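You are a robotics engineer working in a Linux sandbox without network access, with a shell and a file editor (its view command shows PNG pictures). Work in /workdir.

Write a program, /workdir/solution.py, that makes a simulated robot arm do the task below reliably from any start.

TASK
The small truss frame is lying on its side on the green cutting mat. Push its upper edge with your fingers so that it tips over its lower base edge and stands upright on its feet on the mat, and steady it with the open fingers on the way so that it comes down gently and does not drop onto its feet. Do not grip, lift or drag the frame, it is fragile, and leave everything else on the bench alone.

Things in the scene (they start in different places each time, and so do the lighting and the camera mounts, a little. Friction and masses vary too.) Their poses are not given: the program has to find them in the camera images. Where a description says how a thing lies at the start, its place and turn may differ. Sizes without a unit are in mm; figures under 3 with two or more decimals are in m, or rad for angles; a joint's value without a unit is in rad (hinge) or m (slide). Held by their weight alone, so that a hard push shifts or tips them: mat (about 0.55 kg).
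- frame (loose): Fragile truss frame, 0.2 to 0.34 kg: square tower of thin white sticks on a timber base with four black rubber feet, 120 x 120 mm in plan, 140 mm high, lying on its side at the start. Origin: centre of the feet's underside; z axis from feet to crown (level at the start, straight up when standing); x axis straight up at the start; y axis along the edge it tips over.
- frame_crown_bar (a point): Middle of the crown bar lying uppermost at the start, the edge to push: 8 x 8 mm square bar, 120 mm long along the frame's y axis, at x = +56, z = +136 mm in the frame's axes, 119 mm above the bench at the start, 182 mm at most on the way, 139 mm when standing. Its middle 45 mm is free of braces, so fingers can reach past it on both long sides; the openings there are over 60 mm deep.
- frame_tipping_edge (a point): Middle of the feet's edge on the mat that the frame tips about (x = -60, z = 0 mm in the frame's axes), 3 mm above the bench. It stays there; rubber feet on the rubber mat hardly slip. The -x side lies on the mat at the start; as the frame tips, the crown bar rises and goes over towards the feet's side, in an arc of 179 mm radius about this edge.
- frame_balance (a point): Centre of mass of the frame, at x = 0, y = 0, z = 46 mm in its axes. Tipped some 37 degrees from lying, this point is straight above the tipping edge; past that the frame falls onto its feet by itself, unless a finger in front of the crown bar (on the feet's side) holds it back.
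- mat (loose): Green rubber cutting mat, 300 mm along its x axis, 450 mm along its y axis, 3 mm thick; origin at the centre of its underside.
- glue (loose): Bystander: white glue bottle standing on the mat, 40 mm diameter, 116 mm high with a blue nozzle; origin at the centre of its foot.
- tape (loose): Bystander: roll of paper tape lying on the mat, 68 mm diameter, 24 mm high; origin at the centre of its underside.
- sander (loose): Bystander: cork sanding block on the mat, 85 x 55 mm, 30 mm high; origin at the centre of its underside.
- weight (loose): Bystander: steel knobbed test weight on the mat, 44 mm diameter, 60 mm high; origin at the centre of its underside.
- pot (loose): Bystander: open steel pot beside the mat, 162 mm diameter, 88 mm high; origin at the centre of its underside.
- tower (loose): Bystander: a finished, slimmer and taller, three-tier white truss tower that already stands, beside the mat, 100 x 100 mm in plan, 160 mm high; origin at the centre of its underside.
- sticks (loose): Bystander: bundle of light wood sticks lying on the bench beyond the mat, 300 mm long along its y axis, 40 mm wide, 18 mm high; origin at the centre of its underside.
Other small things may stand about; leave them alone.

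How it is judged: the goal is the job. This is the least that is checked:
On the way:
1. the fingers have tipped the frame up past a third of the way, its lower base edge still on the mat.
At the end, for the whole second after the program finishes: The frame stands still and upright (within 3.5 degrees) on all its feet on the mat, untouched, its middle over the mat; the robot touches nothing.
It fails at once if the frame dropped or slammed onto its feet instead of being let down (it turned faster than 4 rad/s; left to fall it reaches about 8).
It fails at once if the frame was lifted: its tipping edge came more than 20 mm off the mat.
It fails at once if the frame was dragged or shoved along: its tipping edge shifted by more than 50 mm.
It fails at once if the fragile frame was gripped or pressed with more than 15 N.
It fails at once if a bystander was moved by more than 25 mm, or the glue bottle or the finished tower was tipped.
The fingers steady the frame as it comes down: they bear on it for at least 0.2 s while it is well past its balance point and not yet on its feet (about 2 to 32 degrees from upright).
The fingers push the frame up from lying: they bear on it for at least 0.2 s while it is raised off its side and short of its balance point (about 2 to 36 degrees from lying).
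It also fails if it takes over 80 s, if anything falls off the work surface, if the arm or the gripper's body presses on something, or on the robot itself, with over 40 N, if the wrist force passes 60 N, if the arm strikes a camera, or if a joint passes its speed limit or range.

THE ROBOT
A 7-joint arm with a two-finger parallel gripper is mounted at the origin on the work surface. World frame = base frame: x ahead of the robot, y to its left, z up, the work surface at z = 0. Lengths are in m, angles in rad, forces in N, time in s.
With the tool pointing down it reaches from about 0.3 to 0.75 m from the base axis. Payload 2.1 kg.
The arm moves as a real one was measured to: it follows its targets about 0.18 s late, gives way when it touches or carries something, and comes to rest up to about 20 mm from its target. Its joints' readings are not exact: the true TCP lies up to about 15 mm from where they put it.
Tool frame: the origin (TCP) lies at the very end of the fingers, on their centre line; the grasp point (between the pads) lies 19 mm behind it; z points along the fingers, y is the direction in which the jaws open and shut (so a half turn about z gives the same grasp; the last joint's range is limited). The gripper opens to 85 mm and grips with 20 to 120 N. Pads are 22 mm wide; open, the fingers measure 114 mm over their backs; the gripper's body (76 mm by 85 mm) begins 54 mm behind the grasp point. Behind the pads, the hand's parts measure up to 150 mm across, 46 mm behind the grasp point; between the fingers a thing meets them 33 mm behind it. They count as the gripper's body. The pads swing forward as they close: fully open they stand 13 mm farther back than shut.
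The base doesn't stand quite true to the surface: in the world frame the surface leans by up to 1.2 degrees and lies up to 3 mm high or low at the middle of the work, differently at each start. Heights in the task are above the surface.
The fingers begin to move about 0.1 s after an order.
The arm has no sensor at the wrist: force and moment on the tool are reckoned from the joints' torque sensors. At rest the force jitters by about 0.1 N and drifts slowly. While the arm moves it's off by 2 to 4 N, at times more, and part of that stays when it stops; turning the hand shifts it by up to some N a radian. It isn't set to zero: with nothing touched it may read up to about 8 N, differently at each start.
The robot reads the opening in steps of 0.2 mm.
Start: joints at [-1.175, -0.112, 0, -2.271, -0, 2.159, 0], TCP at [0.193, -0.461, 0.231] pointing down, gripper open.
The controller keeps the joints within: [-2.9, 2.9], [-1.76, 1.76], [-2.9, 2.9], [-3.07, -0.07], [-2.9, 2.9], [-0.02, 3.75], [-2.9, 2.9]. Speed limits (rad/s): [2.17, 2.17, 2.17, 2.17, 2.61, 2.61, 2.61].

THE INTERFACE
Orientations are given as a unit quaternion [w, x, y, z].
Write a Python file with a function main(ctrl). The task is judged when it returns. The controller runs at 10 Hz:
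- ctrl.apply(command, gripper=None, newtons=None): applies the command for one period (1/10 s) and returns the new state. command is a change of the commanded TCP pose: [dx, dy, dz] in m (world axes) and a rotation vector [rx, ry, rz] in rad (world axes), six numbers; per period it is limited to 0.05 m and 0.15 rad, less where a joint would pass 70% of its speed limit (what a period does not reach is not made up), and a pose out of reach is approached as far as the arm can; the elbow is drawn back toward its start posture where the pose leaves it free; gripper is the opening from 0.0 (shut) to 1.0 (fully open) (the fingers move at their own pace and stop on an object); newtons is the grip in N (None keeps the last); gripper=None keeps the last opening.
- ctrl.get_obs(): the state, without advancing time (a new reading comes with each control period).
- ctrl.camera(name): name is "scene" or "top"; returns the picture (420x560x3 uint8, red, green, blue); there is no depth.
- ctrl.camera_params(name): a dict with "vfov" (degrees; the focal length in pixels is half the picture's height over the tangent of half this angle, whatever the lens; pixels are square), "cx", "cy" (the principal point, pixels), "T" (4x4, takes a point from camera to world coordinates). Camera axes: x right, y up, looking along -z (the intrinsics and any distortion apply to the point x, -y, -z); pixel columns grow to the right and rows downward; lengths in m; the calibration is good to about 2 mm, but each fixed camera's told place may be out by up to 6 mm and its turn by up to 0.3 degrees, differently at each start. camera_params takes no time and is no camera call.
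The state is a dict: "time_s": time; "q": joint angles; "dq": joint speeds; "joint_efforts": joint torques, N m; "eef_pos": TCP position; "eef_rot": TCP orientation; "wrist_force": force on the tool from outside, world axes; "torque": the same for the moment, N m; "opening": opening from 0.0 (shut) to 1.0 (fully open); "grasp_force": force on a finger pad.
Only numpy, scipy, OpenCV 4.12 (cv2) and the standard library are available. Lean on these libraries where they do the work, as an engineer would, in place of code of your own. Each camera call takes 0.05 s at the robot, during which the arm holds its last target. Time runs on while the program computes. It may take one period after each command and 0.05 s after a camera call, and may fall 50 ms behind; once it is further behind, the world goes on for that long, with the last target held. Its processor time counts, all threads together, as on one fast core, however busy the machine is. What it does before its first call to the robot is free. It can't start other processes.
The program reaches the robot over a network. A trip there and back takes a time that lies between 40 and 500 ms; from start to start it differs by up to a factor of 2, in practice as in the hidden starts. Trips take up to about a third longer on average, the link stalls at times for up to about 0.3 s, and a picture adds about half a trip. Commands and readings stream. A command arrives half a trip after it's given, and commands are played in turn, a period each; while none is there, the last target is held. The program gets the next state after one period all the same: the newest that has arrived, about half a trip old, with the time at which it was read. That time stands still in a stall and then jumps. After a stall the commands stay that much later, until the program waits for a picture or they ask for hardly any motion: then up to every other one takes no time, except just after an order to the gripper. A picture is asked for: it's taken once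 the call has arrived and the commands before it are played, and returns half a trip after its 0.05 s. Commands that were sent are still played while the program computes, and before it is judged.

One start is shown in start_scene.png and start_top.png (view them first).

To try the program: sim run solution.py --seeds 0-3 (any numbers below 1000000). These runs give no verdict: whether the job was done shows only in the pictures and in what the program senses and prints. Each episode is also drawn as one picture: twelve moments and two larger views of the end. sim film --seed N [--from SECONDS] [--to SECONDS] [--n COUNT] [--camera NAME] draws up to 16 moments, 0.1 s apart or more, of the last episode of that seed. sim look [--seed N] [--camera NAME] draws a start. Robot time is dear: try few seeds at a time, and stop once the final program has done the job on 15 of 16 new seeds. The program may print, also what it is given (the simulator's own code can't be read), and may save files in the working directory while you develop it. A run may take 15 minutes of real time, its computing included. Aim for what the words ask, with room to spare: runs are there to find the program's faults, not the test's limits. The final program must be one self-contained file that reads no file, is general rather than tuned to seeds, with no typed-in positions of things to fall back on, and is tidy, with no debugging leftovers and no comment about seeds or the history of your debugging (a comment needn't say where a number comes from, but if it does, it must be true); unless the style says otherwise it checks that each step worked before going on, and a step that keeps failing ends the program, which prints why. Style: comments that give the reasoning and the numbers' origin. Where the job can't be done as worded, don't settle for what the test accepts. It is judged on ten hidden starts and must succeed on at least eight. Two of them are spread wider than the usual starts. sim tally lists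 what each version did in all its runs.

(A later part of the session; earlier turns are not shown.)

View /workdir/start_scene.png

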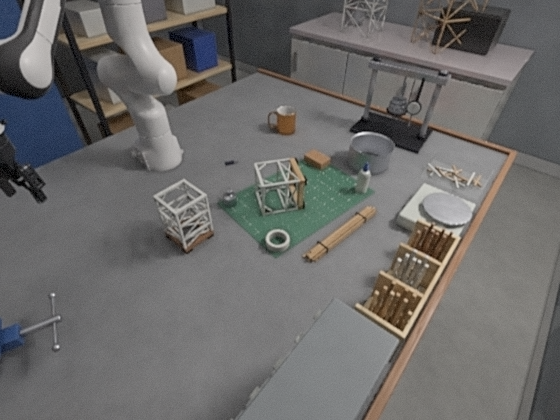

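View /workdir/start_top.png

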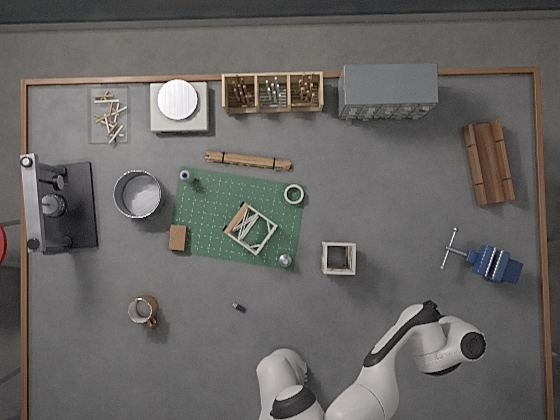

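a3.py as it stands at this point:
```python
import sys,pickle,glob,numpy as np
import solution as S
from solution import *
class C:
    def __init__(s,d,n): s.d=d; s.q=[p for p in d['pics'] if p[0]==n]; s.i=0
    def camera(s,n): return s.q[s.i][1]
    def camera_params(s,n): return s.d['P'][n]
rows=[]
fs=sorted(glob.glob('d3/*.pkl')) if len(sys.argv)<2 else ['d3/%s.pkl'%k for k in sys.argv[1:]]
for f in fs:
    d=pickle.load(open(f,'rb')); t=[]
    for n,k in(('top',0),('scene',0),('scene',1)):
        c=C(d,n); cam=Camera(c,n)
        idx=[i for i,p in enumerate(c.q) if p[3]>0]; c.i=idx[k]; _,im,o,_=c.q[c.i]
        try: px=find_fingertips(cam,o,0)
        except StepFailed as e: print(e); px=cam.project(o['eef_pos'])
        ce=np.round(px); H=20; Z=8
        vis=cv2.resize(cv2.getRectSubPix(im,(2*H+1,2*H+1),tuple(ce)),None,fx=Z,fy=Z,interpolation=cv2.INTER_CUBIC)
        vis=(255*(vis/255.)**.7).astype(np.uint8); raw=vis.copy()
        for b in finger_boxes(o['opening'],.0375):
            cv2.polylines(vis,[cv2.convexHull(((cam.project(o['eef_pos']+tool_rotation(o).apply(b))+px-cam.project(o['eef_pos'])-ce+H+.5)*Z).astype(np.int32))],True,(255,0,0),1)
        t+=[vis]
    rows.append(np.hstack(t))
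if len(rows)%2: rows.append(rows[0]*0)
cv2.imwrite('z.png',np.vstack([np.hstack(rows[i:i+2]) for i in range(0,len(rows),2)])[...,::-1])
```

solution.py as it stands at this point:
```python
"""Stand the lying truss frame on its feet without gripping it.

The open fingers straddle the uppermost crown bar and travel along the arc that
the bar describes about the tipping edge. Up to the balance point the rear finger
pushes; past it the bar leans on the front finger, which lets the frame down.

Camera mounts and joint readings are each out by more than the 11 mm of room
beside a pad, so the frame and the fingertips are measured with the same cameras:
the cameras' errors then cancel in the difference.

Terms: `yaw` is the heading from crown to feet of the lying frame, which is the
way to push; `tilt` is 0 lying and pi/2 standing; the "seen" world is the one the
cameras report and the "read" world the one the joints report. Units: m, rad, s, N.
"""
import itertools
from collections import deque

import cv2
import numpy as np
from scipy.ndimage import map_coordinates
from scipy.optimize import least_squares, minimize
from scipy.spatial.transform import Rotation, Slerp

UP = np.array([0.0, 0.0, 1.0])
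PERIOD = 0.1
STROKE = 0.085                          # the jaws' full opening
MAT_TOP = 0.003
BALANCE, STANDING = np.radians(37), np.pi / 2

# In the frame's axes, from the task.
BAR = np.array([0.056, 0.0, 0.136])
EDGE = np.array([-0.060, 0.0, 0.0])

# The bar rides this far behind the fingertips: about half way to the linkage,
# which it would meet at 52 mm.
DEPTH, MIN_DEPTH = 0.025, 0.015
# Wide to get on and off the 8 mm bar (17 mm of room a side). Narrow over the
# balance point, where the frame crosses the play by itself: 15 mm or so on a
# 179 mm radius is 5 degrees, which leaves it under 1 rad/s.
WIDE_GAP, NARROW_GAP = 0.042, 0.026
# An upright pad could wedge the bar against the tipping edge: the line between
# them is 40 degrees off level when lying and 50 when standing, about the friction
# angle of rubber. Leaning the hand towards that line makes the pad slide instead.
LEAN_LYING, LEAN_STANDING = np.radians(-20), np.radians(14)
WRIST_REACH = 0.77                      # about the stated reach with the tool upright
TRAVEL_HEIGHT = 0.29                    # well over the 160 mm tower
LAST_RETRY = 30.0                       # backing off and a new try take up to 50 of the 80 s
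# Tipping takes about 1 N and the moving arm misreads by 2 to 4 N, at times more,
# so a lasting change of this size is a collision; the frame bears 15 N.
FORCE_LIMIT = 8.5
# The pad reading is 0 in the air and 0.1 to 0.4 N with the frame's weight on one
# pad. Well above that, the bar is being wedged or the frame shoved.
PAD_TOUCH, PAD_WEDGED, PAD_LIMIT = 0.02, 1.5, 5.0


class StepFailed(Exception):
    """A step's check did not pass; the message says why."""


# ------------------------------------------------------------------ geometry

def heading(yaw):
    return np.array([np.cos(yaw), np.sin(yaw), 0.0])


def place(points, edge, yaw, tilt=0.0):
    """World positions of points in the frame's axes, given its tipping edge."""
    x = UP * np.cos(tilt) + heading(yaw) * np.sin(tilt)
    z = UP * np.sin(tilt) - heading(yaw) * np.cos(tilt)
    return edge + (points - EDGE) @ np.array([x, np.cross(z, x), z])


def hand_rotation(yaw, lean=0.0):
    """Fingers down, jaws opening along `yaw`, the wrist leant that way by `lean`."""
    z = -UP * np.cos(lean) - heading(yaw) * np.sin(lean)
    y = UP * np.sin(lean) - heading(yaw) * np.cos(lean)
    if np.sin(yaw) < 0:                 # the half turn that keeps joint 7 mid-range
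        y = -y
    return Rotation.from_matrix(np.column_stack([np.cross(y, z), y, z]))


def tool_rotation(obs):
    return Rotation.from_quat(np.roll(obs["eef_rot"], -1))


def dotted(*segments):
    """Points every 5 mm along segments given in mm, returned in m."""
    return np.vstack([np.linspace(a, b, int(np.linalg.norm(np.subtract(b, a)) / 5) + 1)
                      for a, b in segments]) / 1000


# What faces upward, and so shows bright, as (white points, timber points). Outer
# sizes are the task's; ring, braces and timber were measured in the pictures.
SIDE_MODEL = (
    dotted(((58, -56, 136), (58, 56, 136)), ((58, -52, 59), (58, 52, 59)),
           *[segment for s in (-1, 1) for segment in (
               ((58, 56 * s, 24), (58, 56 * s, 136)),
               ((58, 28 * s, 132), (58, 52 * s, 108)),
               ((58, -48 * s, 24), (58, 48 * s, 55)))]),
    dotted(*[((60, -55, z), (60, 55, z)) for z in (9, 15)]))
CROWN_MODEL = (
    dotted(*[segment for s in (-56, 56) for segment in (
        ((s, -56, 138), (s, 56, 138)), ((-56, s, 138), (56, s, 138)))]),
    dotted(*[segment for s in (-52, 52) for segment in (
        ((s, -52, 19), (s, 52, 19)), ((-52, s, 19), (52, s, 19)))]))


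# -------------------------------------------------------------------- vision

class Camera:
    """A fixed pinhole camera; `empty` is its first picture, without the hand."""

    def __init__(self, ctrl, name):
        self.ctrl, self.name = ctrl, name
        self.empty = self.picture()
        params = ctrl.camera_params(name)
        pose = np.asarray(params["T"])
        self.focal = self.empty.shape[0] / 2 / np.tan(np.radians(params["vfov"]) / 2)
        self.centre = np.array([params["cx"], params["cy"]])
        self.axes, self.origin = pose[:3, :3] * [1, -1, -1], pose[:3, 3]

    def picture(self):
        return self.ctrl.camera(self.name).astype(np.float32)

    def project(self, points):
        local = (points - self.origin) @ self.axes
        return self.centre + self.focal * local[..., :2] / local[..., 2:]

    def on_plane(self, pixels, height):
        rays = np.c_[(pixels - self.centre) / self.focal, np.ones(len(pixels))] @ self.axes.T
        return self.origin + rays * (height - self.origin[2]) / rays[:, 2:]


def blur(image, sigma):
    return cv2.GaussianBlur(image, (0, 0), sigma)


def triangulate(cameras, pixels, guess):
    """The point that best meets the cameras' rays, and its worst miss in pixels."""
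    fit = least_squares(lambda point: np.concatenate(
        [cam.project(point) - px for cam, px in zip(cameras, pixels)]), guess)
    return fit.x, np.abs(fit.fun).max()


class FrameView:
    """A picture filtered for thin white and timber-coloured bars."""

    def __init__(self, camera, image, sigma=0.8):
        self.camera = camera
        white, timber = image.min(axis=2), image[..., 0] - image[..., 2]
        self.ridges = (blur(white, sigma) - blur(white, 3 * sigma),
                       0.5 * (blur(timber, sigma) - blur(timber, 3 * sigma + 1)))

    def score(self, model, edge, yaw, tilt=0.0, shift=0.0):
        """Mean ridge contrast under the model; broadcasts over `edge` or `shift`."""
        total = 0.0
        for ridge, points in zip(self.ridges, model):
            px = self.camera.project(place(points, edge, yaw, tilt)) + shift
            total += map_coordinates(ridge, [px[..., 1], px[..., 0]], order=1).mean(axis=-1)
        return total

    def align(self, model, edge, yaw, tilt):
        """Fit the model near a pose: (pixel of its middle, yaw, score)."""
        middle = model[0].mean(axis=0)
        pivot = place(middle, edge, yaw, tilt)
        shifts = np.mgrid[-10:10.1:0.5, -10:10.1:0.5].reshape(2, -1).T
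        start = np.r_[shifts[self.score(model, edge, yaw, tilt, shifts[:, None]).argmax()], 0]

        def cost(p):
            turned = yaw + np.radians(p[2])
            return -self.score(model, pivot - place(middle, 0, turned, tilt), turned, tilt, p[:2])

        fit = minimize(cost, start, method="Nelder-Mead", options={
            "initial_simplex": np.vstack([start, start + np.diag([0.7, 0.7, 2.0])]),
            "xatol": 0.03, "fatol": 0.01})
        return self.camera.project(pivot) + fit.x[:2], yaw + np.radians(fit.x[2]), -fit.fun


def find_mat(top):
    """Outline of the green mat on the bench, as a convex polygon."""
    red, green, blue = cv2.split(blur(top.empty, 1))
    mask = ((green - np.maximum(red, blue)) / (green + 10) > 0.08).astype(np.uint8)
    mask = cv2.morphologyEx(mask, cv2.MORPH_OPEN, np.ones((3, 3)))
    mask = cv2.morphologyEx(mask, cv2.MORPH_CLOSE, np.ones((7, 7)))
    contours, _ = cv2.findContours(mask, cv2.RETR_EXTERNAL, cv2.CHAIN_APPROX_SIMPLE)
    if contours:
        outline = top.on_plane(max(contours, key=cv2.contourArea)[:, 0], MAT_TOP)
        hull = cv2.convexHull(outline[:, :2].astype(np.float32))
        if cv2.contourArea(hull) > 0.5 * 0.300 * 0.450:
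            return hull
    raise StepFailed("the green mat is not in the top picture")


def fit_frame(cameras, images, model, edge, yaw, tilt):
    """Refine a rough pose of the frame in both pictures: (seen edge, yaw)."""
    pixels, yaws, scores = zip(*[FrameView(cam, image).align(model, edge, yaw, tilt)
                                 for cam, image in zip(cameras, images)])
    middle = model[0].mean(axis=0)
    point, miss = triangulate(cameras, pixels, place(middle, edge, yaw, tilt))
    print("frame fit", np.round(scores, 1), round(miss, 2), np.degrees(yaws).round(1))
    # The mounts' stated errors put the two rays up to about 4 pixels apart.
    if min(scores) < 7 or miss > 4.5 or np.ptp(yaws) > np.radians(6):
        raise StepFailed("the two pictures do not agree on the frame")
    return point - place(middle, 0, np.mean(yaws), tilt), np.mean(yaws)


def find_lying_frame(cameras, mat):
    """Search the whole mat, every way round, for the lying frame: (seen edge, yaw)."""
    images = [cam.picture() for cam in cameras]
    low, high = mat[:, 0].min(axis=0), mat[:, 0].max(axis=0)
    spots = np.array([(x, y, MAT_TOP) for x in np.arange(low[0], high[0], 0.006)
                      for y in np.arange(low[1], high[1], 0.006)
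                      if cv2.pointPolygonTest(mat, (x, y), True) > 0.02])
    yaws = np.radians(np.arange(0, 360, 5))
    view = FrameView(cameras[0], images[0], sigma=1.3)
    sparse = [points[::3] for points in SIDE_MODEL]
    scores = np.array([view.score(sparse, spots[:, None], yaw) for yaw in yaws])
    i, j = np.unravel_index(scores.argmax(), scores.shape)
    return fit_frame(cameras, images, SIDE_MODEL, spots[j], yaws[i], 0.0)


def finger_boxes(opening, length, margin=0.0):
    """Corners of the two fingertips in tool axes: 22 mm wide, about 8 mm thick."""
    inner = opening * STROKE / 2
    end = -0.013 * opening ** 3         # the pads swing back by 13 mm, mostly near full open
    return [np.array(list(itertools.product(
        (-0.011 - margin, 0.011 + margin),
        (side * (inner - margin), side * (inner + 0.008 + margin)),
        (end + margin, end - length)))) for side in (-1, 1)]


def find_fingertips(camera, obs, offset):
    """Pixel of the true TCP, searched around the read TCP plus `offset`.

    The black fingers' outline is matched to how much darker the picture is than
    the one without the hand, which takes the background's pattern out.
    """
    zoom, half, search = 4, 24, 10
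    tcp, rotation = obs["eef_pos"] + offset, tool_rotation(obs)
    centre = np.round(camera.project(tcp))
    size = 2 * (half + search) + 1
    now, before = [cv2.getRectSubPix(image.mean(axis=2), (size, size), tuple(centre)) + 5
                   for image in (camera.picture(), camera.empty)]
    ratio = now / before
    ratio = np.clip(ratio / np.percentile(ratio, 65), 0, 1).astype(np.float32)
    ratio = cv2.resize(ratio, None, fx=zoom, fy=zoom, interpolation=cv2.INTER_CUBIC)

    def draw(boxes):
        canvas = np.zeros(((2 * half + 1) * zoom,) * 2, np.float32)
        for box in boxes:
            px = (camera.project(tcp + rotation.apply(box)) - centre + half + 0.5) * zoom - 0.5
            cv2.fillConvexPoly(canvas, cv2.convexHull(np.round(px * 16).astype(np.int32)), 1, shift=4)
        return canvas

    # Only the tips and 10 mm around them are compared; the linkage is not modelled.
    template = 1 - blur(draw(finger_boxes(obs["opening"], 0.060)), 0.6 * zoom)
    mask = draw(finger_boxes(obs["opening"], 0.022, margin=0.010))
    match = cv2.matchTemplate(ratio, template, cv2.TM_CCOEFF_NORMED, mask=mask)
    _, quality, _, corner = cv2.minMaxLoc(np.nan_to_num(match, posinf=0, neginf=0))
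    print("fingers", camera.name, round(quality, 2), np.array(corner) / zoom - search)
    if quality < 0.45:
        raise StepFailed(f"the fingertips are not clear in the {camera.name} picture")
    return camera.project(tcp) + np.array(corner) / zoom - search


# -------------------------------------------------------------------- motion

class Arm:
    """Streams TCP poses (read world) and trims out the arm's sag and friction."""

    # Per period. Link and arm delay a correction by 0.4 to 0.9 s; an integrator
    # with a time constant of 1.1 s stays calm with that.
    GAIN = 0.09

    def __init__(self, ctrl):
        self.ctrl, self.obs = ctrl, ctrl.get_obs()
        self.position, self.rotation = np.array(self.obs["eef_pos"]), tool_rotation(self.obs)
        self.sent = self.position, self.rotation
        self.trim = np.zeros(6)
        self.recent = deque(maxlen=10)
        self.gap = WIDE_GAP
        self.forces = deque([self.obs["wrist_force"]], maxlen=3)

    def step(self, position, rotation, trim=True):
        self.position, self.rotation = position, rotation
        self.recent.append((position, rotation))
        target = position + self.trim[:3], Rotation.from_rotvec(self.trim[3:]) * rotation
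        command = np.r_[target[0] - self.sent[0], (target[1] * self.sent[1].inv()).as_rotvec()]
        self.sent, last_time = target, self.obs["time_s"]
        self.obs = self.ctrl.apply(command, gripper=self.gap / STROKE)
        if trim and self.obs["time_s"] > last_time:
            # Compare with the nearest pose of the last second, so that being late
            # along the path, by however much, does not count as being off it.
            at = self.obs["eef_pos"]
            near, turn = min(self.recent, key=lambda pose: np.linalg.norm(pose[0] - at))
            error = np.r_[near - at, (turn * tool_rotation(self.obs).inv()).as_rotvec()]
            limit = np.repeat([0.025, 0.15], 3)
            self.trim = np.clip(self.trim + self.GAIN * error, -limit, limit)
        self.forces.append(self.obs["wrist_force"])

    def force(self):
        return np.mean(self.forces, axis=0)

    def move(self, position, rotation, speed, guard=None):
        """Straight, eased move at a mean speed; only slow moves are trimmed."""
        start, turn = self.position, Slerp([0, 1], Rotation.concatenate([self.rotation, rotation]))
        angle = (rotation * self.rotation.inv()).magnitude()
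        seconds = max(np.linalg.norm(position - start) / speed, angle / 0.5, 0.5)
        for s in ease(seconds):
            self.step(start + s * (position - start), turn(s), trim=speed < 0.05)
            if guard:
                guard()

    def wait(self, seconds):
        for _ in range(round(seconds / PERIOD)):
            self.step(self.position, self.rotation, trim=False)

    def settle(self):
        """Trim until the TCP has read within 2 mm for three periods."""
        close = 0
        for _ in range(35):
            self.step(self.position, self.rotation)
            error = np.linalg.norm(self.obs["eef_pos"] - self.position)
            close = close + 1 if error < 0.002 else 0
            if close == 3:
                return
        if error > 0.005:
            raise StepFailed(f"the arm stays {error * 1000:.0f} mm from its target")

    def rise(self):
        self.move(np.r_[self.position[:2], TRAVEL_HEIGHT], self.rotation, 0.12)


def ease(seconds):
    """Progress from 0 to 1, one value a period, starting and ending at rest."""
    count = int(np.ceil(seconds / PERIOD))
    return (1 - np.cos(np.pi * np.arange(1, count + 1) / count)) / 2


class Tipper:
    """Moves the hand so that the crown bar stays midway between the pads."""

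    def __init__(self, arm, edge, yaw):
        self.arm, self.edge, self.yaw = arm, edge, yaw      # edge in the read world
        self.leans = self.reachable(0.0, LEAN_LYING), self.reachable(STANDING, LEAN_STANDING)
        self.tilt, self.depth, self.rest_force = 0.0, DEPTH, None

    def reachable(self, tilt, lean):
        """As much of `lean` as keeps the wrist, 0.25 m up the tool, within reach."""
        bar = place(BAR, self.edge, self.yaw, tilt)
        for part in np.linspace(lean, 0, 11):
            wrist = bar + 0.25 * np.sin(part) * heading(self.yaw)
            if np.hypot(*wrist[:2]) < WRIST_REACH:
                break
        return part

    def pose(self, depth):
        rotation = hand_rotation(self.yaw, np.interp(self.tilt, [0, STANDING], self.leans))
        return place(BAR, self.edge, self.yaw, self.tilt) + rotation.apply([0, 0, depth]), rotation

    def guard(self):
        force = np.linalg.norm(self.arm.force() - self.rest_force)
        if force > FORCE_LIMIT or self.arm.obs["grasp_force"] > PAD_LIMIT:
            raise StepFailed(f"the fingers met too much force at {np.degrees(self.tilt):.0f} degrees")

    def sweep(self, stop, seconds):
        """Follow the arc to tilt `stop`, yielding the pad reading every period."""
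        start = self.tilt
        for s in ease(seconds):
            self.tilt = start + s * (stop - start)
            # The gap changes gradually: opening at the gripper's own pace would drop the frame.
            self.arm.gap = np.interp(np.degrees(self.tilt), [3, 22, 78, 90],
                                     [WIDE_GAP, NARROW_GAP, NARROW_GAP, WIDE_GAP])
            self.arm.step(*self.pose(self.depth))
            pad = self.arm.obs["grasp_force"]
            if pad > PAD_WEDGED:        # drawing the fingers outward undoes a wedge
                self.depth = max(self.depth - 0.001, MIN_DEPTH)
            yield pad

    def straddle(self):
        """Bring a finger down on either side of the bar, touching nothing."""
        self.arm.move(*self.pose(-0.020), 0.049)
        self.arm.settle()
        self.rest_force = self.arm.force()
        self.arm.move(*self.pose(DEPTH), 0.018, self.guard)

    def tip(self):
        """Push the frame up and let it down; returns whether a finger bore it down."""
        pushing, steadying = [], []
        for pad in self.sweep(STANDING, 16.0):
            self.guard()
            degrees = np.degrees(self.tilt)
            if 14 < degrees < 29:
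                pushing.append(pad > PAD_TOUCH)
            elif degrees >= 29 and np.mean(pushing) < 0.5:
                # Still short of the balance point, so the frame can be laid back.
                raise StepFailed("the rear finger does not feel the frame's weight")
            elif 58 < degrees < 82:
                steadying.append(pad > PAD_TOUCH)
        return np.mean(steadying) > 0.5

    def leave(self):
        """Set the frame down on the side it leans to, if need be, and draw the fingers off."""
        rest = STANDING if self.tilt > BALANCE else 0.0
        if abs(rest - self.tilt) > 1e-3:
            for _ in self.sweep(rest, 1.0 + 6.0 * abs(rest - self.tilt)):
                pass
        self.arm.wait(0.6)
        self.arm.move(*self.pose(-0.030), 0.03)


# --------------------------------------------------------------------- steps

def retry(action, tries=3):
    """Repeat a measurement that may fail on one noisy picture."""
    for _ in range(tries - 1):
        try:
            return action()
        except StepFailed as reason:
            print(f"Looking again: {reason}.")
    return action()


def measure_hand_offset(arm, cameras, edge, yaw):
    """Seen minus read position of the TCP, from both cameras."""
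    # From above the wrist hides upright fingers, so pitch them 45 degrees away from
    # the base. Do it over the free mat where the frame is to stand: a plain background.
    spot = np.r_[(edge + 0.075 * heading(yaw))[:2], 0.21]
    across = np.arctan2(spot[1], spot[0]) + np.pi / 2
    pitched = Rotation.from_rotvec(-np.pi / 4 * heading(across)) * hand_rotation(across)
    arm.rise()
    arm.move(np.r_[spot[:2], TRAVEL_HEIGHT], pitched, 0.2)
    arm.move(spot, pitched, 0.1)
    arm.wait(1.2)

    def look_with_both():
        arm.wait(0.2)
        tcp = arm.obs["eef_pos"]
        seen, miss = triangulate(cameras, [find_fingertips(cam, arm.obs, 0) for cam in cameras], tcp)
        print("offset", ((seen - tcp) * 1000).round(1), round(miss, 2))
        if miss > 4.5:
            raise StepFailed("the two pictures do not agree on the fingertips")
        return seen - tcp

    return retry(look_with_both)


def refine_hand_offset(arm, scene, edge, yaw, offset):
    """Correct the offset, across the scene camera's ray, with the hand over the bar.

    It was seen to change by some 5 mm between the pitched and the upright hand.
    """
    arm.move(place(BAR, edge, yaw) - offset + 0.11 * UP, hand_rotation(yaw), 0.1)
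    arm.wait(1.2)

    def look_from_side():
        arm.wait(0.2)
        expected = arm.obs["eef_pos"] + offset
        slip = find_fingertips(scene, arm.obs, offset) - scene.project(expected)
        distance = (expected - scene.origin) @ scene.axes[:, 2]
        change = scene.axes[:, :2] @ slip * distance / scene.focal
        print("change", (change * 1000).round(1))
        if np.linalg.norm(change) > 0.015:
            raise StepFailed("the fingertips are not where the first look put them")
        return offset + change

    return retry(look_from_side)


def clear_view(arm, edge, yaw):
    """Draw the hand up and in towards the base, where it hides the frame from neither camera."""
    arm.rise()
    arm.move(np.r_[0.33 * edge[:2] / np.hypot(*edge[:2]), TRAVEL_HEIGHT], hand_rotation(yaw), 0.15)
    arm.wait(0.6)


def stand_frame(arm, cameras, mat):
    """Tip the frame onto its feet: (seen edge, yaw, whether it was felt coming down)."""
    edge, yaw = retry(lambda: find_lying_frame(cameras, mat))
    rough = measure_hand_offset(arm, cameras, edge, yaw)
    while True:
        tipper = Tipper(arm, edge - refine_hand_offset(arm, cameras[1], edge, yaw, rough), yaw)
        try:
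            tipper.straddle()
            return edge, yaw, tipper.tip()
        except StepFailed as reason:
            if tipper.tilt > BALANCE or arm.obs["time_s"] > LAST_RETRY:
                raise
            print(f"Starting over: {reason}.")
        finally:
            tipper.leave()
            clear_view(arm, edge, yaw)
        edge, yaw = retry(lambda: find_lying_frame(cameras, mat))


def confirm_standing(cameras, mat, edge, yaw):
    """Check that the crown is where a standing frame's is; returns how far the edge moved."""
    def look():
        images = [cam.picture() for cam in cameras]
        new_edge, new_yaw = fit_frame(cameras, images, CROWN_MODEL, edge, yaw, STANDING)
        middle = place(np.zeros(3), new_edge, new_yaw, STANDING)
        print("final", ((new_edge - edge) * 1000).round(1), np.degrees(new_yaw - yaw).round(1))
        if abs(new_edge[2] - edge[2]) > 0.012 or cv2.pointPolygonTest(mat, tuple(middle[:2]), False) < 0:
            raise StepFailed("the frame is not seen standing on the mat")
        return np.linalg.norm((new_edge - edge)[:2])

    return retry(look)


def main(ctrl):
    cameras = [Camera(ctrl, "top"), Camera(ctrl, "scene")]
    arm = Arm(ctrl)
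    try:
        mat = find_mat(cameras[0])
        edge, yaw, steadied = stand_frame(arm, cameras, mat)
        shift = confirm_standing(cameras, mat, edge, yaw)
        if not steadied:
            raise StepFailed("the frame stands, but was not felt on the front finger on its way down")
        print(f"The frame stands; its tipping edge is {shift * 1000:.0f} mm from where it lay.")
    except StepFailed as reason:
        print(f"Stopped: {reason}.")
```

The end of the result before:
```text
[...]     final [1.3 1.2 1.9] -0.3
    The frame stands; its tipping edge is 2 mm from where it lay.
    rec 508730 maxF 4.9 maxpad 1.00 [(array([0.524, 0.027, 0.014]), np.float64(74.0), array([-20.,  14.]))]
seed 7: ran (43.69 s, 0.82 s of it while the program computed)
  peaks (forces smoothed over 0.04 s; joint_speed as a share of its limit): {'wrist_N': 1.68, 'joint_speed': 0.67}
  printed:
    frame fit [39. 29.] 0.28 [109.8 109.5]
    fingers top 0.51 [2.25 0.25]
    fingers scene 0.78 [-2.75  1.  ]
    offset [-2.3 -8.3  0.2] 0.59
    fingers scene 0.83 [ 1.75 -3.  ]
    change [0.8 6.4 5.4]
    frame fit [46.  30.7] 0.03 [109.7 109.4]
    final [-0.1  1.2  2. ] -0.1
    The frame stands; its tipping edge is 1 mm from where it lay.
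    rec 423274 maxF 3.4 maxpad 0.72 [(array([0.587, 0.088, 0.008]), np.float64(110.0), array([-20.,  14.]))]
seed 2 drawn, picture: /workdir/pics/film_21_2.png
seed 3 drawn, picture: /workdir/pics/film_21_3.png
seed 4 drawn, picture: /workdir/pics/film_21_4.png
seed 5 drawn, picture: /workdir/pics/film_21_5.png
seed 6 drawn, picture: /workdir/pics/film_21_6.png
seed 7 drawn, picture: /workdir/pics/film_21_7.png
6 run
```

```bash
cd /workdir; python3 a3.py; cat > a4.py <<'E'
import sys,pickle,glob,numpy as np
from solution import *
for f in (sorted(glob.glob('d3/*.pkl')) if len(sys.argv)<2 else ['d3/%s.pkl'%k for k in sys.argv[1:]]):
  d=pickle.load(open(f,'rb'))
  if not d['arc']: continue
  e,yaw,_=d['arc'][-1]; u=heading(yaw); v=np.cross(UP,u); L=[]
  for p,q,tr,rf,o in d['log']:
    c=o['eef_pos']-tool_rotation(o).apply([0,0,DEPTH])-e
    L.append((o['time_s'],139.54-np.degrees(np.arctan2(c[2],c@u)),np.hypot(c[2],c@u)*1e3-178.75,c@v*1e3,o['opening']*85,o['grasp_force'],o))
  on=[i for i,l in enumerate(L) if l[5]>.02]
  if not on: print(f,'no contact'); continue
  def clear(o,t):
    y=-tool_rotation(o).apply([0,1,0])*np.sign(-tool_rotation(o).apply([0,1,0])@u)
    return (place(BAR,e,yaw,t)-o['eef_pos'])@y*1e3,o['opening']*42.5-5
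  a,ga=clear(L[on[0]][6],0); b,gb=clear(L[on[-1]][6],np.pi/2)
  A=np.array([l[:6] for l in L[on[0]:on[-1]+1]]); off=A[A[:,5]<=.005]
  print(f,'yaw %.0f  u-err start %.1f end %.1f | rad %.1f..%.1f lat %.1f..%.1f | contact %.1f..%.1f deg, free'%(np.degrees(yaw),a+ga,b-gb,A[:,2].min(),A[:,2].max(),A[:,3].min(),A[:,3].max(),A[0,1],A[-1,1]),off[:,1].round().astype(int),'pad max %.2f'%A[:,5].max())
E
python3 a4.py
```

View /workdir/z.png

```text
fingers top 0.51 [2.25 0.25]
fingers scene 0.78 [-2.75  1.  ]
fingers scene 0.83 [-0.75 -1.25]
fingers top 0.51 [2. 1.]
fingers scene 0.75 [-3.25  2.5 ]
fingers scene 0.78 [2.25 0.5 ]
fingers top 0.59 [ 0.5 -0.5]
fingers scene 0.8 [-3.   1.5]
fingers scene 0.81 [-0.25 -1.  ]
fingers top 0.61 [0.25 2.25]
fingers scene 0.92 [-3.   1.5]
fingers scene 0.68 [0.5  0.25]
fingers top 0.58 [0.25 0.75]
fingers scene 0.94 [-2.75 -1.  ]
fingers scene 0.81 [-0.5  -2.25]
fingers top 0.5 [-2.    3.25]
fingers scene 0.92 [-3.75 -0.75]
fingers scene 0.54 [ 1.  -2.5]
fingers top 0.63 [-2.25  4.5 ]
fingers scene 0.92 [-2.75  2.5 ]
fingers scene 0.85 [0.  1.5]
fingers top 0.47 [2.25 6.  ]
fingers scene 0.93 [-2.    0.75]
fingers scene 0.87 [ 1.  -0.5]
d3/423274.pkl yaw 110  u-err start 1.9 end 4.7 | rad -2.1..3.9 lat -0.9..3.8 | contact 4.6..83.8 deg, free [38 39 40] pad max 0.72
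d3/428797.pkl yaw 64  u-err start -3.3 end -3.3 | rad -2.8..5.1 lat -4.2..6.1 | contact 6.1..86.4 deg, free [41 41 43 43 44] pad max 0.61
d3/446689.pkl yaw 45  u-err start -1.6 end 1.8 | rad -6.8..7.1 lat -0.5..3.8 | contact 5.0..85.3 deg, free [40 41 42 43] pad max 0.68
d3/454812.pkl yaw 48  u-err start -4.5 end -0.9 | rad -1.9..4.4 lat -3.9..4.3 | contact 6.4..85.7 deg, free [41 42 42 44] pad max 1.24
d3/461389.pkl yaw 97  u-err start 2.3 end 3.2 | rad -2.9..4.9 lat -5.2..4.0 | contact 4.4..84.6 deg, free [38 39 40 40 41 85] pad max 0.99
d3/467872.pkl yaw 54  u-err start -5.0 end -3.1 | rad -2.2..4.1 lat -1.7..4.7 | contact 6.5..86.2 deg, free [42 42 43 44] pad max 0.88
d3/474717.pkl yaw 92  u-err start 1.6 end 3.2 | rad -3.1..4.5 lat -3.7..5.3 | contact 4.6..84.7 deg, free [39 39 40 41 41] pad max 0.72
d3/508730.pkl yaw 74  u-err start -4.6 end -6.3 | rad -4.2..5.3 lat -4.1..6.5 | contact 6.6..87.4 deg, free [41 42 43 44 45] pad max 1.00
```

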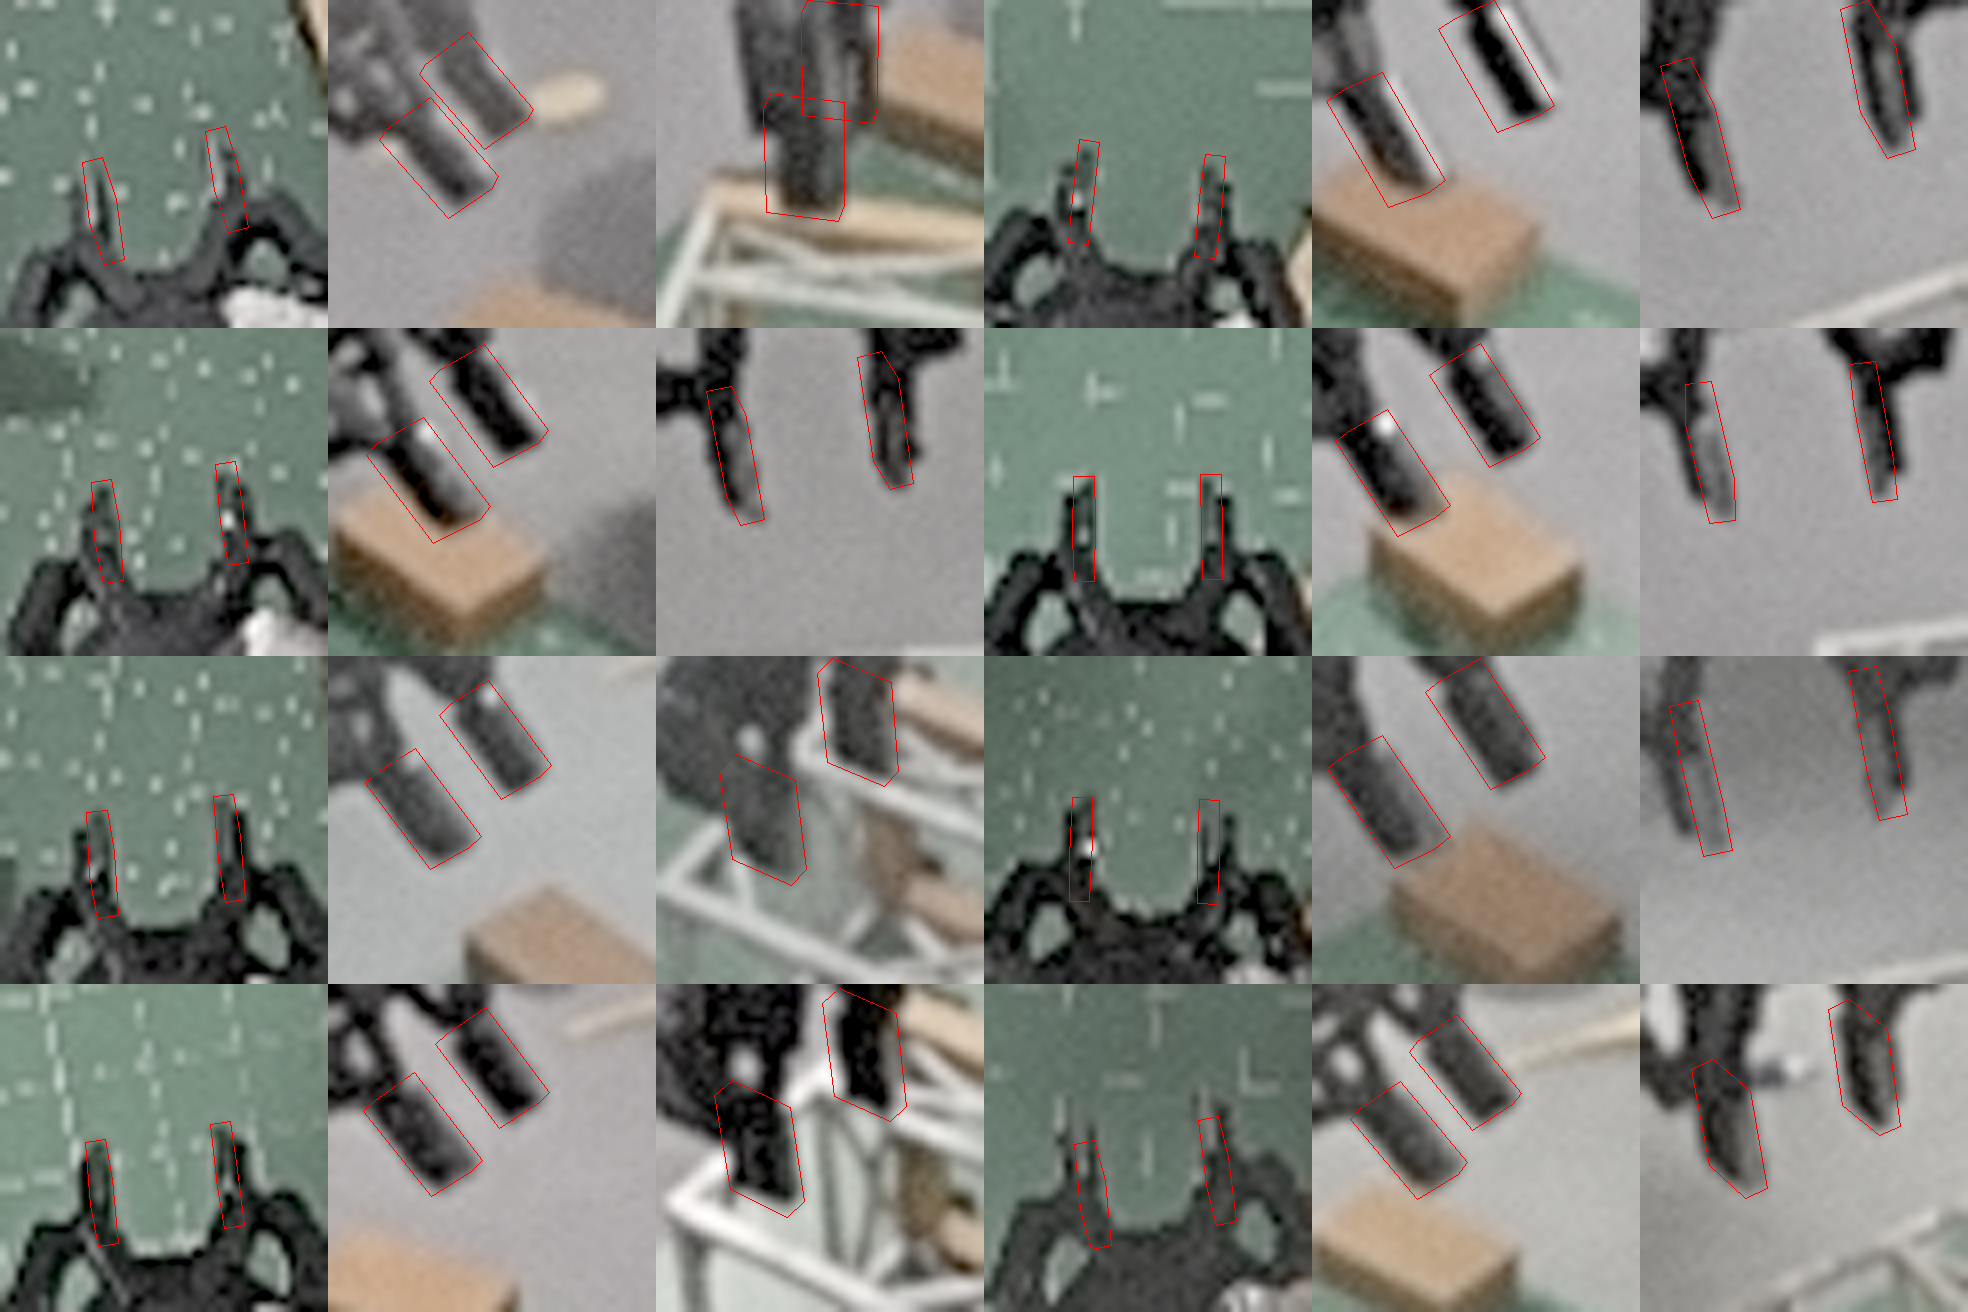

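```bash
cd /workdir; cat > fitm.py <<'E'
import sys,pickle,glob,numpy as np
from solution import *
class C:
    def __init__(s,d,n): s.d=d; s.q=[p for p in d['pics'] if p[0]==n]; s.i=0
    def camera(s,n): return s.q[s.i][1]
    def camera_params(s,n): return s.d['P'][n]
Z=3;H=40;SR=10
V=[]
for f in sorted(glob.glob('d3/*.pkl')):
    d=pickle.load(open(f,'rb'))
    for n,k in(('top',0),('scene',0),('scene',1)):
        c=C(d,n); cam=Camera(c,n); _,im,o,_=[p for p in c.q if p[3]>0][k]
        ce=np.round(cam.project(o['eef_pos']+tool_rotation(o).apply([0,0,-.03]))); size=2*(H+SR)+1
        now,bef=[cv2.getRectSubPix(a.astype(np.float32).mean(2),(size,size),tuple(ce))+5 for a in(im,cam.empty)]
        r=now/bef; r=np.clip(r/np.percentile(r,70),0,1).astype(np.float32)
        V.append(dict(cam=cam,p=o['eef_pos'],R=tool_rotation(o).as_matrix(),ce=ce,r=cv2.resize(r,None,fx=Z,fy=Z,interpolation=cv2.INTER_CUBIC),im=cv2.getRectSubPix(im,(size,size),tuple(ce))))
# bars: y0,z0,y1,z1,half thickness,half width
M0=np.array([[25,-2,25,-39,4,11],[31,-12,31,-45,3.5,7.5],[29,-46,47,-52,6,9],[29,-46,13,-100,6,19],[47,-52,62,-95,6,13],[18,-73,18,-130,20,30]],float)
def corners(M,m=0):
    out=[]
    for y0,z0,y1,z1,t,w in M:
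        a=np.array([y1-y0,z1-z0]);a/=np.hypot(*a);n=np.array([-a[1],a[0]])
        q=[np.array(e)+k*(t+m)*n for e in((y0,z0)-m*a,(y1,z1)+m*a) for k in(-1,1)]
        for s in(-1,1): out.append([(x,s*y,z) for x in(-w-m,w+m) for y,z in q])
    return np.array(out)/1000
def draw(v,B,val=None):
    c=np.zeros(((2*H+1)*Z,)*2,np.float32)
    px=np.round(((v['cam'].project(v['p']+B@v['R'].T)-v['ce']+H+.5)*Z-.5)*16).astype(np.int32)
    for i,p in enumerate(px): cv2.fillConvexPoly(c,cv2.convexHull(p),1 if val is None else val[i],shift=4)
    return c
MASK=np.array([list(itertools.product((-.024,.024),(-.045,.045),(.008,-.03)))+list(itertools.product((-.028,.028),(-.068,.068),(-.045,-.07)))])
for v in V: v['m']=draw(v,MASK)
def templ(v,B): return 1-blur(draw(v,B,[.6,.6]+[1]*20),.6*Z)
def match(M):
    B=corners(M)
    for v in V:
        s=cv2.matchTemplate(v['r'],templ(v,B),cv2.TM_CCOEFF_NORMED,mask=v['m']); _,v['q'],_,v['loc']=cv2.minMaxLoc(s)
        x,y=v['loc'];N=(2*H+1)*Z; v['a']=v['r'][y:y+N,x:x+N][v['m']>0]
    print(np.array([v['q'] for v in V]).reshape(-1,3).T.round(2))
def cost(x):
    B=corners(np.vstack([M0[:1],x.reshape(-1,6)]))
    return -np.mean([np.corrcoef(v['a'],templ(v,B)[v['m']>0])[0,1] for v in V])+2e-5*np.sum((x-M0[1:].ravel())**2)
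M=M0.copy()
for it in range(4):
    match(M); x=M[1:].ravel().copy(); c=cost(x)
    for st in(2,2,1,1):
        for i in range(len(x)):
            for s in(st,-st):
                y=x.copy();y[i]+=s;cy=cost(y)
                if cy<c: x,c=y,cy;break
    M[1:]=x.reshape(-1,6)
match(M); print(M); t=[]
for i,v in enumerate(V):
    sh=np.array(v['loc'])/Z-SR; v['sh']=sh
    vis=cv2.resize(v['im'],None,fx=6,fy=6,interpolation=cv2.INTER_CUBIC); vis=(255*(vis/255.)**.7).astype(np.uint8)
    k=cv2.resize(draw(v,corners(M)),None,fx=2,fy=2)>.5
    cs,_=cv2.findContours(k.astype(np.uint8),cv2.RETR_LIST,cv2.CHAIN_APPROX_NONE)
    cv2.drawContours(vis,cs,-1,(255,0,0),1,offset=tuple(2*a for a in v['loc'])); t.append(vis[143:463,143:463])
for i in range(0,len(V),3): print([V[i+k]['sh'].round(1) for k in range(3)])
cv2.imwrite('z.png',np.vstack([np.hstack(t[i:i+6]) for i in range(0,24,6)])[...,::-1])
E
time python3 fitm.py
```

View /workdir/z.png

```text
[[0.7  0.76 0.73 0.78 0.76 0.77 0.78 0.69]
 [0.84 0.81 0.8  0.89 0.87 0.92 0.85 0.85]
 [0.74 0.81 0.81 0.81 0.89 0.73 0.87 0.84]]
[[0.77 0.84 0.82 0.88 0.85 0.86 0.86 0.79]
 [0.87 0.86 0.84 0.95 0.93 0.96 0.9  0.89]
 [0.86 0.93 0.93 0.95 0.91 0.87 0.92 0.92]]
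[[0.8  0.87 0.84 0.91 0.89 0.88 0.9  0.84]
 [0.87 0.86 0.84 0.95 0.93 0.96 0.91 0.9 ]
 [0.92 0.94 0.92 0.96 0.91 0.87 0.92 0.93]]
[[0.8  0.87 0.85 0.91 0.89 0.89 0.9  0.84]
 [0.87 0.86 0.84 0.95 0.93 0.97 0.91 0.9 ]
 [0.93 0.95 0.93 0.96 0.91 0.88 0.92 0.94]]
[[0.8  0.87 0.85 0.91 0.89 0.89 0.9  0.84]
 [0.87 0.86 0.84 0.95 0.93 0.97 0.91 0.9 ]
 [0.93 0.95 0.94 0.96 0.91 0.88 0.92 0.94]]
[[  25.    -2.    25.   -39.     4.    11. ]
 [  30.    -9.    29.   -44.     3.5    6.5]
 [  25.   -45.    49.   -50.     4.     9. ]
 [  28.   -49.    10.   -99.     3.    15. ]
 [  47.   -51.    60.   -99.     6.    10. ]
 [   8.   -78.    24.  -128.    16.    16. ]]
[array([1.3, 1. ]), array([-1.7,  1.3]), array([-0.3, -0.7])]
[array([1.7, 1.3]), array([-2. ,  2.3]), array([2.7, 1.3])]
[array([ 0.3, -0.3]), array([-2.3,  1.7]), array([0., 0.])]
[array([0., 2.]), array([-2.7,  1.7]), array([0.3, 0.7])]
[array([-0.3,  0. ]), array([-2.3, -0.3]), array([-0.3, -2. ])]
[array([-1.7,  2.3]), array([-3.,  0.]), array([ 0.7, -1. ])]
[array([-2.3,  4. ]), array([-2.3,  3. ]), array([0.3, 1.7])]
[array([1.3, 1.7]), array([-1.7,  1. ]), array([ 1. , -0.3])]

real	0m16.041s
user	0m16.357s
sys	0m0.222s
```

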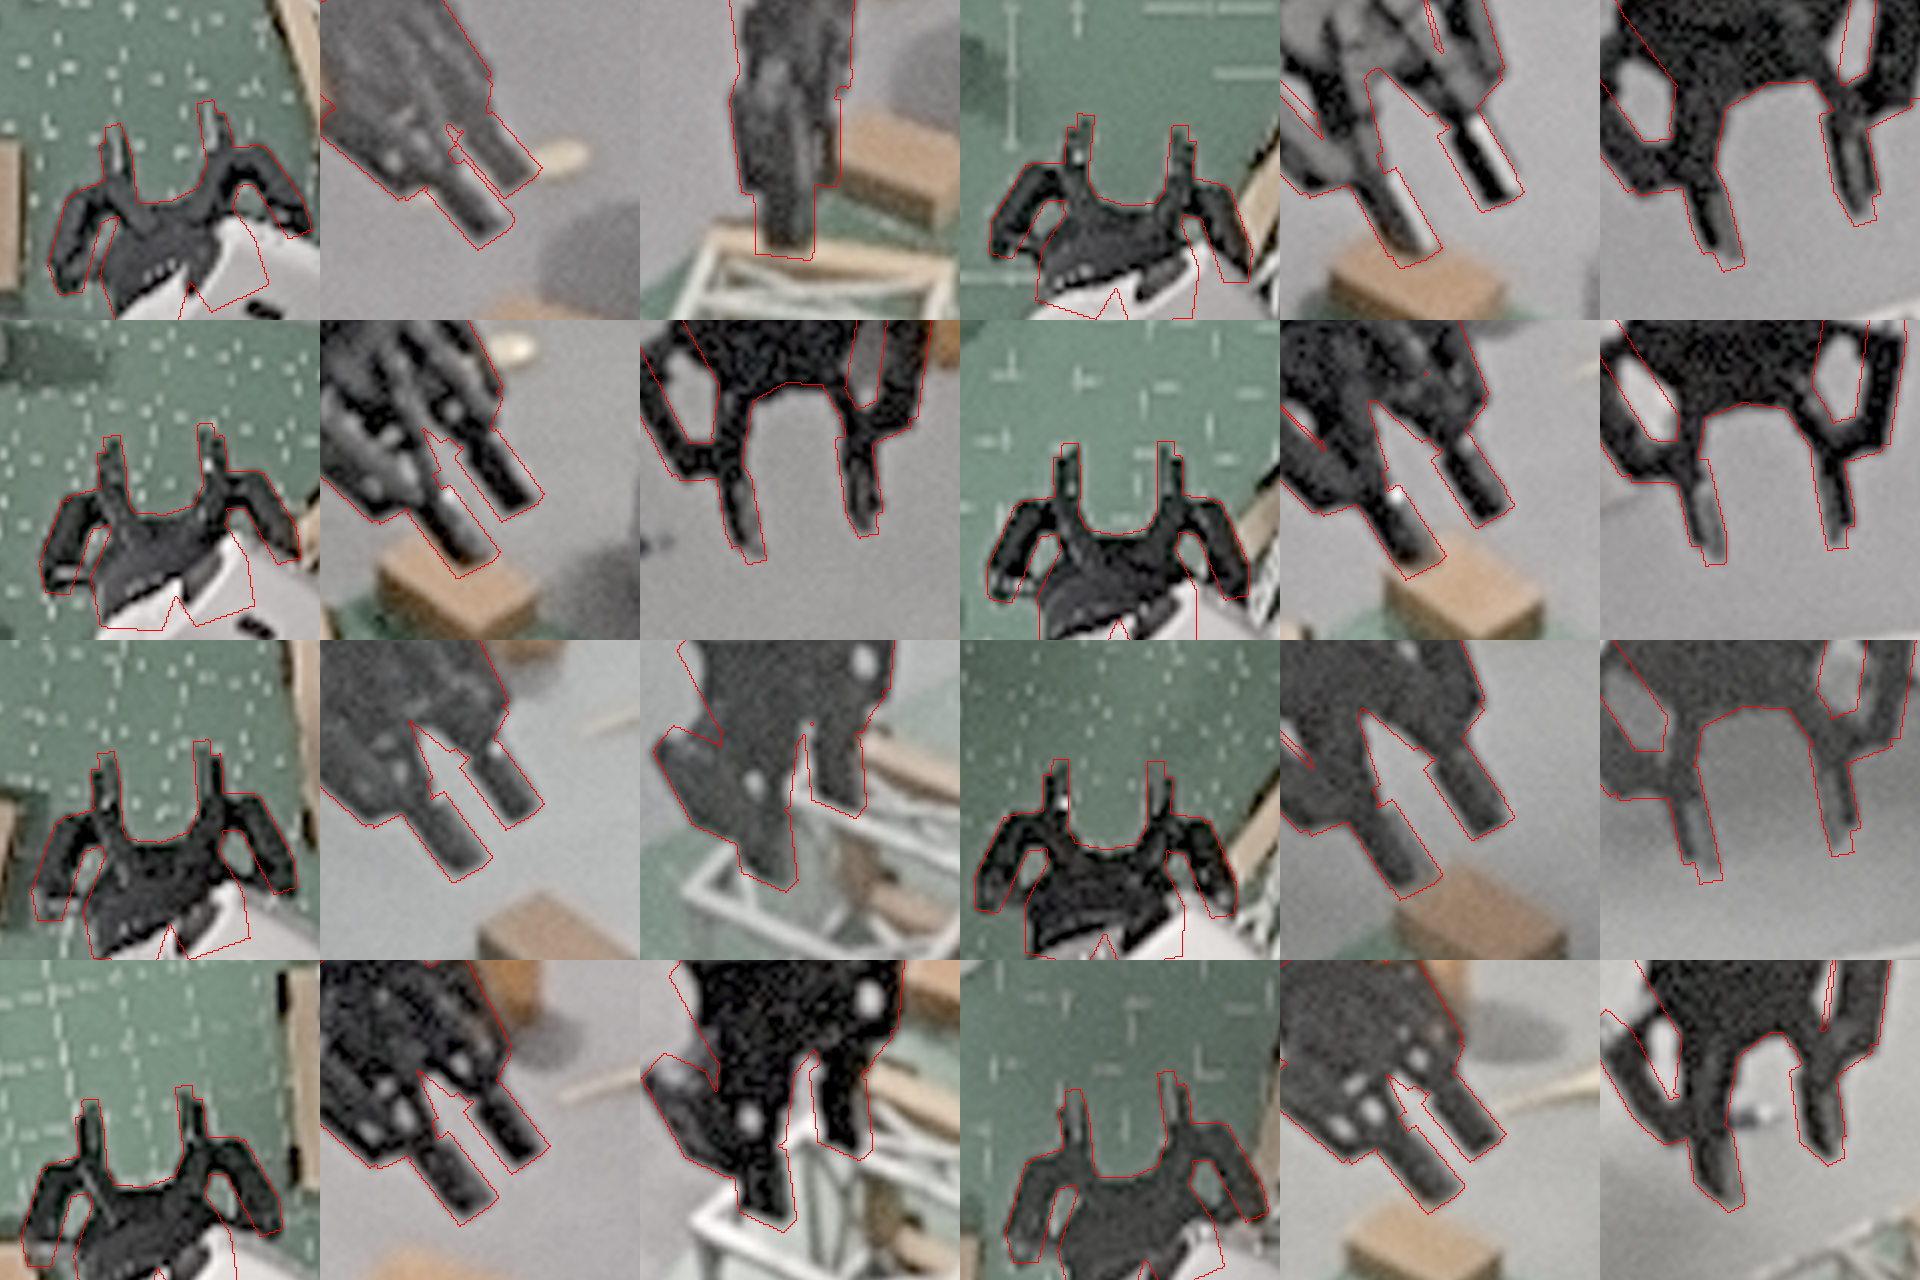

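```bash
cd /workdir; cp solution.py old.py; python3 - <<'E'
s=open('solution.py').read()
def cut(a,b,new):
    global s
    i=s.index(a); j=s.index(b,i) if b else len(s); s=s[:i]+new+s[j:]
s=s.replace('''

# -------------------------------------------------------------------- vision''','''

def link_pair(start, end, half_thickness, half_width):
    """Corners (m, tool axes) of a straight link in the jaws' plane, and of its mirror image."""
    along = np.subtract(end, start) / np.linalg.norm(np.subtract(end, start))
    normal = half_thickness * np.array([-along[1], along[0]])
    outline = [np.add(point, k * normal) for point in (start, end) for k in (-1, 1)]
    return np.array([[(x, side * y, z) for x in (-half_width, half_width) for y, z in outline]
                     for side in (-1, 1)]) / 1000


# The hand at WIDE_GAP as (corners, darkness), with (y, z) in mm. The pads' width is
# the task's; the linkage's sizes were fitted to pictures from both cameras.
HAND_MODEL = (
    (link_pair((25, -2), (25, -39), 4, 11), 0.6),       # pads, grey where lit
    (link_pair((30, -9), (29, -44), 3.5, 6.5), 1.0),    # their carriers
    (link_pair((25, -45), (49, -50), 4, 9), 1.0),       # shoulders
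    (link_pair((28, -49), (10, -99), 3, 15), 1.0),      # inner links
    (link_pair((47, -51), (60, -99), 6, 10), 1.0),      # outer links
    (link_pair((8, -78), (24, -128), 16, 16), 1.0))     # palm
# The space around the fingers that is compared; farther back the wrist may hide the hand.
HAND_REGION = np.array([*itertools.product((-24, 24), (-45, 45), (8, -30)),
                        *itertools.product((-28, 28), (-68, 68), (-45, -70))]) / 1000


# -------------------------------------------------------------------- vision''')
cut('def finger_boxes','# -------------------------------------------------------------------- motion','''def find_fingertips(camera, obs, offset):
    """Pixel of the true TCP, searched for around the read TCP plus `offset`.

    The black hand's outline is matched to how much darker the picture is than
    the one without the hand, which takes the background's pattern out.
    """
    zoom, half, search = 3, 40, 12      # the search covers 30 mm or more each way
    tcp, rotation = obs["eef_pos"] + offset, tool_rotation(obs)
    centre = np.round(camera.project(tcp + rotation.apply(HAND_REGION.mean(axis=0))))
    size = 2 * (half + search) + 1
    now, before = [cv2.getRectSubPix(image.mean(axis=2), (size, size), tuple(centre)) + 5
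                   for image in (camera.picture(), camera.empty)]
    ratio = now / before                # scaled next, so that plain background is 1
    ratio = np.clip(ratio / np.percentile(ratio, 70), 0, 1).astype(np.float32)
    ratio = cv2.resize(ratio, None, fx=zoom, fy=zoom, interpolation=cv2.INTER_CUBIC)

    def draw(parts):
        canvas = np.zeros(((2 * half + 1) * zoom,) * 2, np.float32)
        for solids, value in parts:
            for corners in solids:
                px = camera.project(tcp + rotation.apply(corners)) - centre + half
                fixed = np.round(((px + 0.5) * zoom - 0.5) * 16).astype(np.int32)
                cv2.fillConvexPoly(canvas, cv2.convexHull(fixed), value, shift=4)
        return canvas

    match = cv2.matchTemplate(ratio, 1 - blur(draw(HAND_MODEL), 0.6 * zoom),
                              cv2.TM_CCOEFF_NORMED, mask=draw([([HAND_REGION], 1.0)]))
    _, quality, _, corner = cv2.minMaxLoc(np.nan_to_num(match, posinf=0, neginf=0))
    print("fingers", camera.name, round(quality, 2), (np.array(corner) / zoom - search).round(1))
    if quality < 0.6:                   # clear views give 0.8 and more
        raise StepFailed(f"the fingers are not clear in the {camera.name} picture")
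    return camera.project(tcp) + np.array(corner) / zoom - search


''')
open('solution.py','w').write(s)
E
cat > a5.py <<'E'
import sys,pickle,glob,numpy as np,io,contextlib
from solution import *
class C:
    def __init__(s,d,n): s.d=d; s.q=[p for p in d['pics'] if p[0]==n]; s.i=0
    def camera(s,n): return s.q[s.i][1]
    def camera_params(s,n): return s.d['P'][n]
np.set_printoptions(precision=1,suppress=True)
for f in sorted(glob.glob('d3/*.pkl')):
  d=pickle.load(open(f,'rb')); cs=[C(d,n) for n in('top','scene')]; cams=[Camera(c,n) for c,n in zip(cs,('top','scene'))]
  with contextlib.redirect_stdout(io.StringIO()):
    for c in cs:c.i=1
    E,yaw=find_lying_frame(cams,find_mat(cams[0]))
    for c in cs:c.i=2
    o=cs[0].q[2][2]; seen,miss=triangulate(cams,[find_fingertips(c,o,0) for c in cams],o['eef_pos']); off=seen-o['eef_pos']
    cs[1].i=3; o=cs[1].q[3][2]; sc=cams[1]; ex=o['eef_pos']+off
    ch=sc.axes[:,:2]@(find_fingertips(sc,o,off)-sc.project(ex))*((ex-sc.origin)@sc.axes[:,2])/sc.focal
  u=heading(yaw); on=[l[4] for l in d['log'] if l[4]['grasp_force']>.02]; r=[]
  for w in(0,.5,1):
    e=E-off-w*ch
    def clear(o,t):
        y=tool_rotation(o).apply([0,1,0]); y*=np.sign(y@u)
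        return (place(BAR,e,yaw,t)-o['eef_pos'])@y*1e3,o['opening']*42.5-5
    a,ga=clear(on[0],0); b,gb=clear(on[-1],np.pi/2); r.append(np.array([a+ga,b-gb]))
  print(f,round(np.degrees(yaw)),off*1e3,round(miss,1),ch*1e3,*r, 'edge z',((E-off-ch/2)[2]*1e3).round(1))
E
python3 a5.py
```

```text
d3/423274.pkl 110 [-2.9 -4.  -3.4] 0.0 [1.2 5.5 4.2] [6.2 4.4] [3.3 2.5] [0.4 0.6] edge z 15.1
d3/428797.pkl 64 [-2.9 -5.1 -5.7] 0.2 [7.6 8.4 2.3] [7.8 5.9] [2.4 0.9] [-3.1 -4.1] edge z 8.1
d3/446689.pkl 45 [-1.8 -3.1 -4.3] 1.0 [1.  4.5 3.1] [2.9 3.3] [0.5 1.7] [-1.8  0.1] edge z 11.9
d3/454812.pkl 48 [-7.1 -0.8 -8.3] 0.4 [3.1 4.4 2. ] [2.4 4.5] [-0.4  2.2] [-3.3 -0.2] edge z 5.6
d3/461389.pkl 97 [-3.1 -1.5  0.9] 1.1 [0.6 3.3 2.4] [6.5 5.2] [4.6 3.8] [2.7 2.5] edge z 10.9
d3/467872.pkl 54 [-9.4  3.2 -6.4] 0.8 [2.7 4.2 1.6] [2.  2.6] [-0.6  0.4] [-3.2 -1.9] edge z 14.7
d3/474717.pkl 92 [-12.7   7.7 -19.1] 0.3 [2.4 2.4 0.6] [4.2 5.2] [3.  4.1] [1.8 3.1] edge z 7.2
d3/508730.pkl 74 [-4.4 -3.5 -3.4] 0.3 [5.6 7.  2.5] [5.2 4. ] [0.9 0.3] [-3.4 -3.4] edge z 11.9
```

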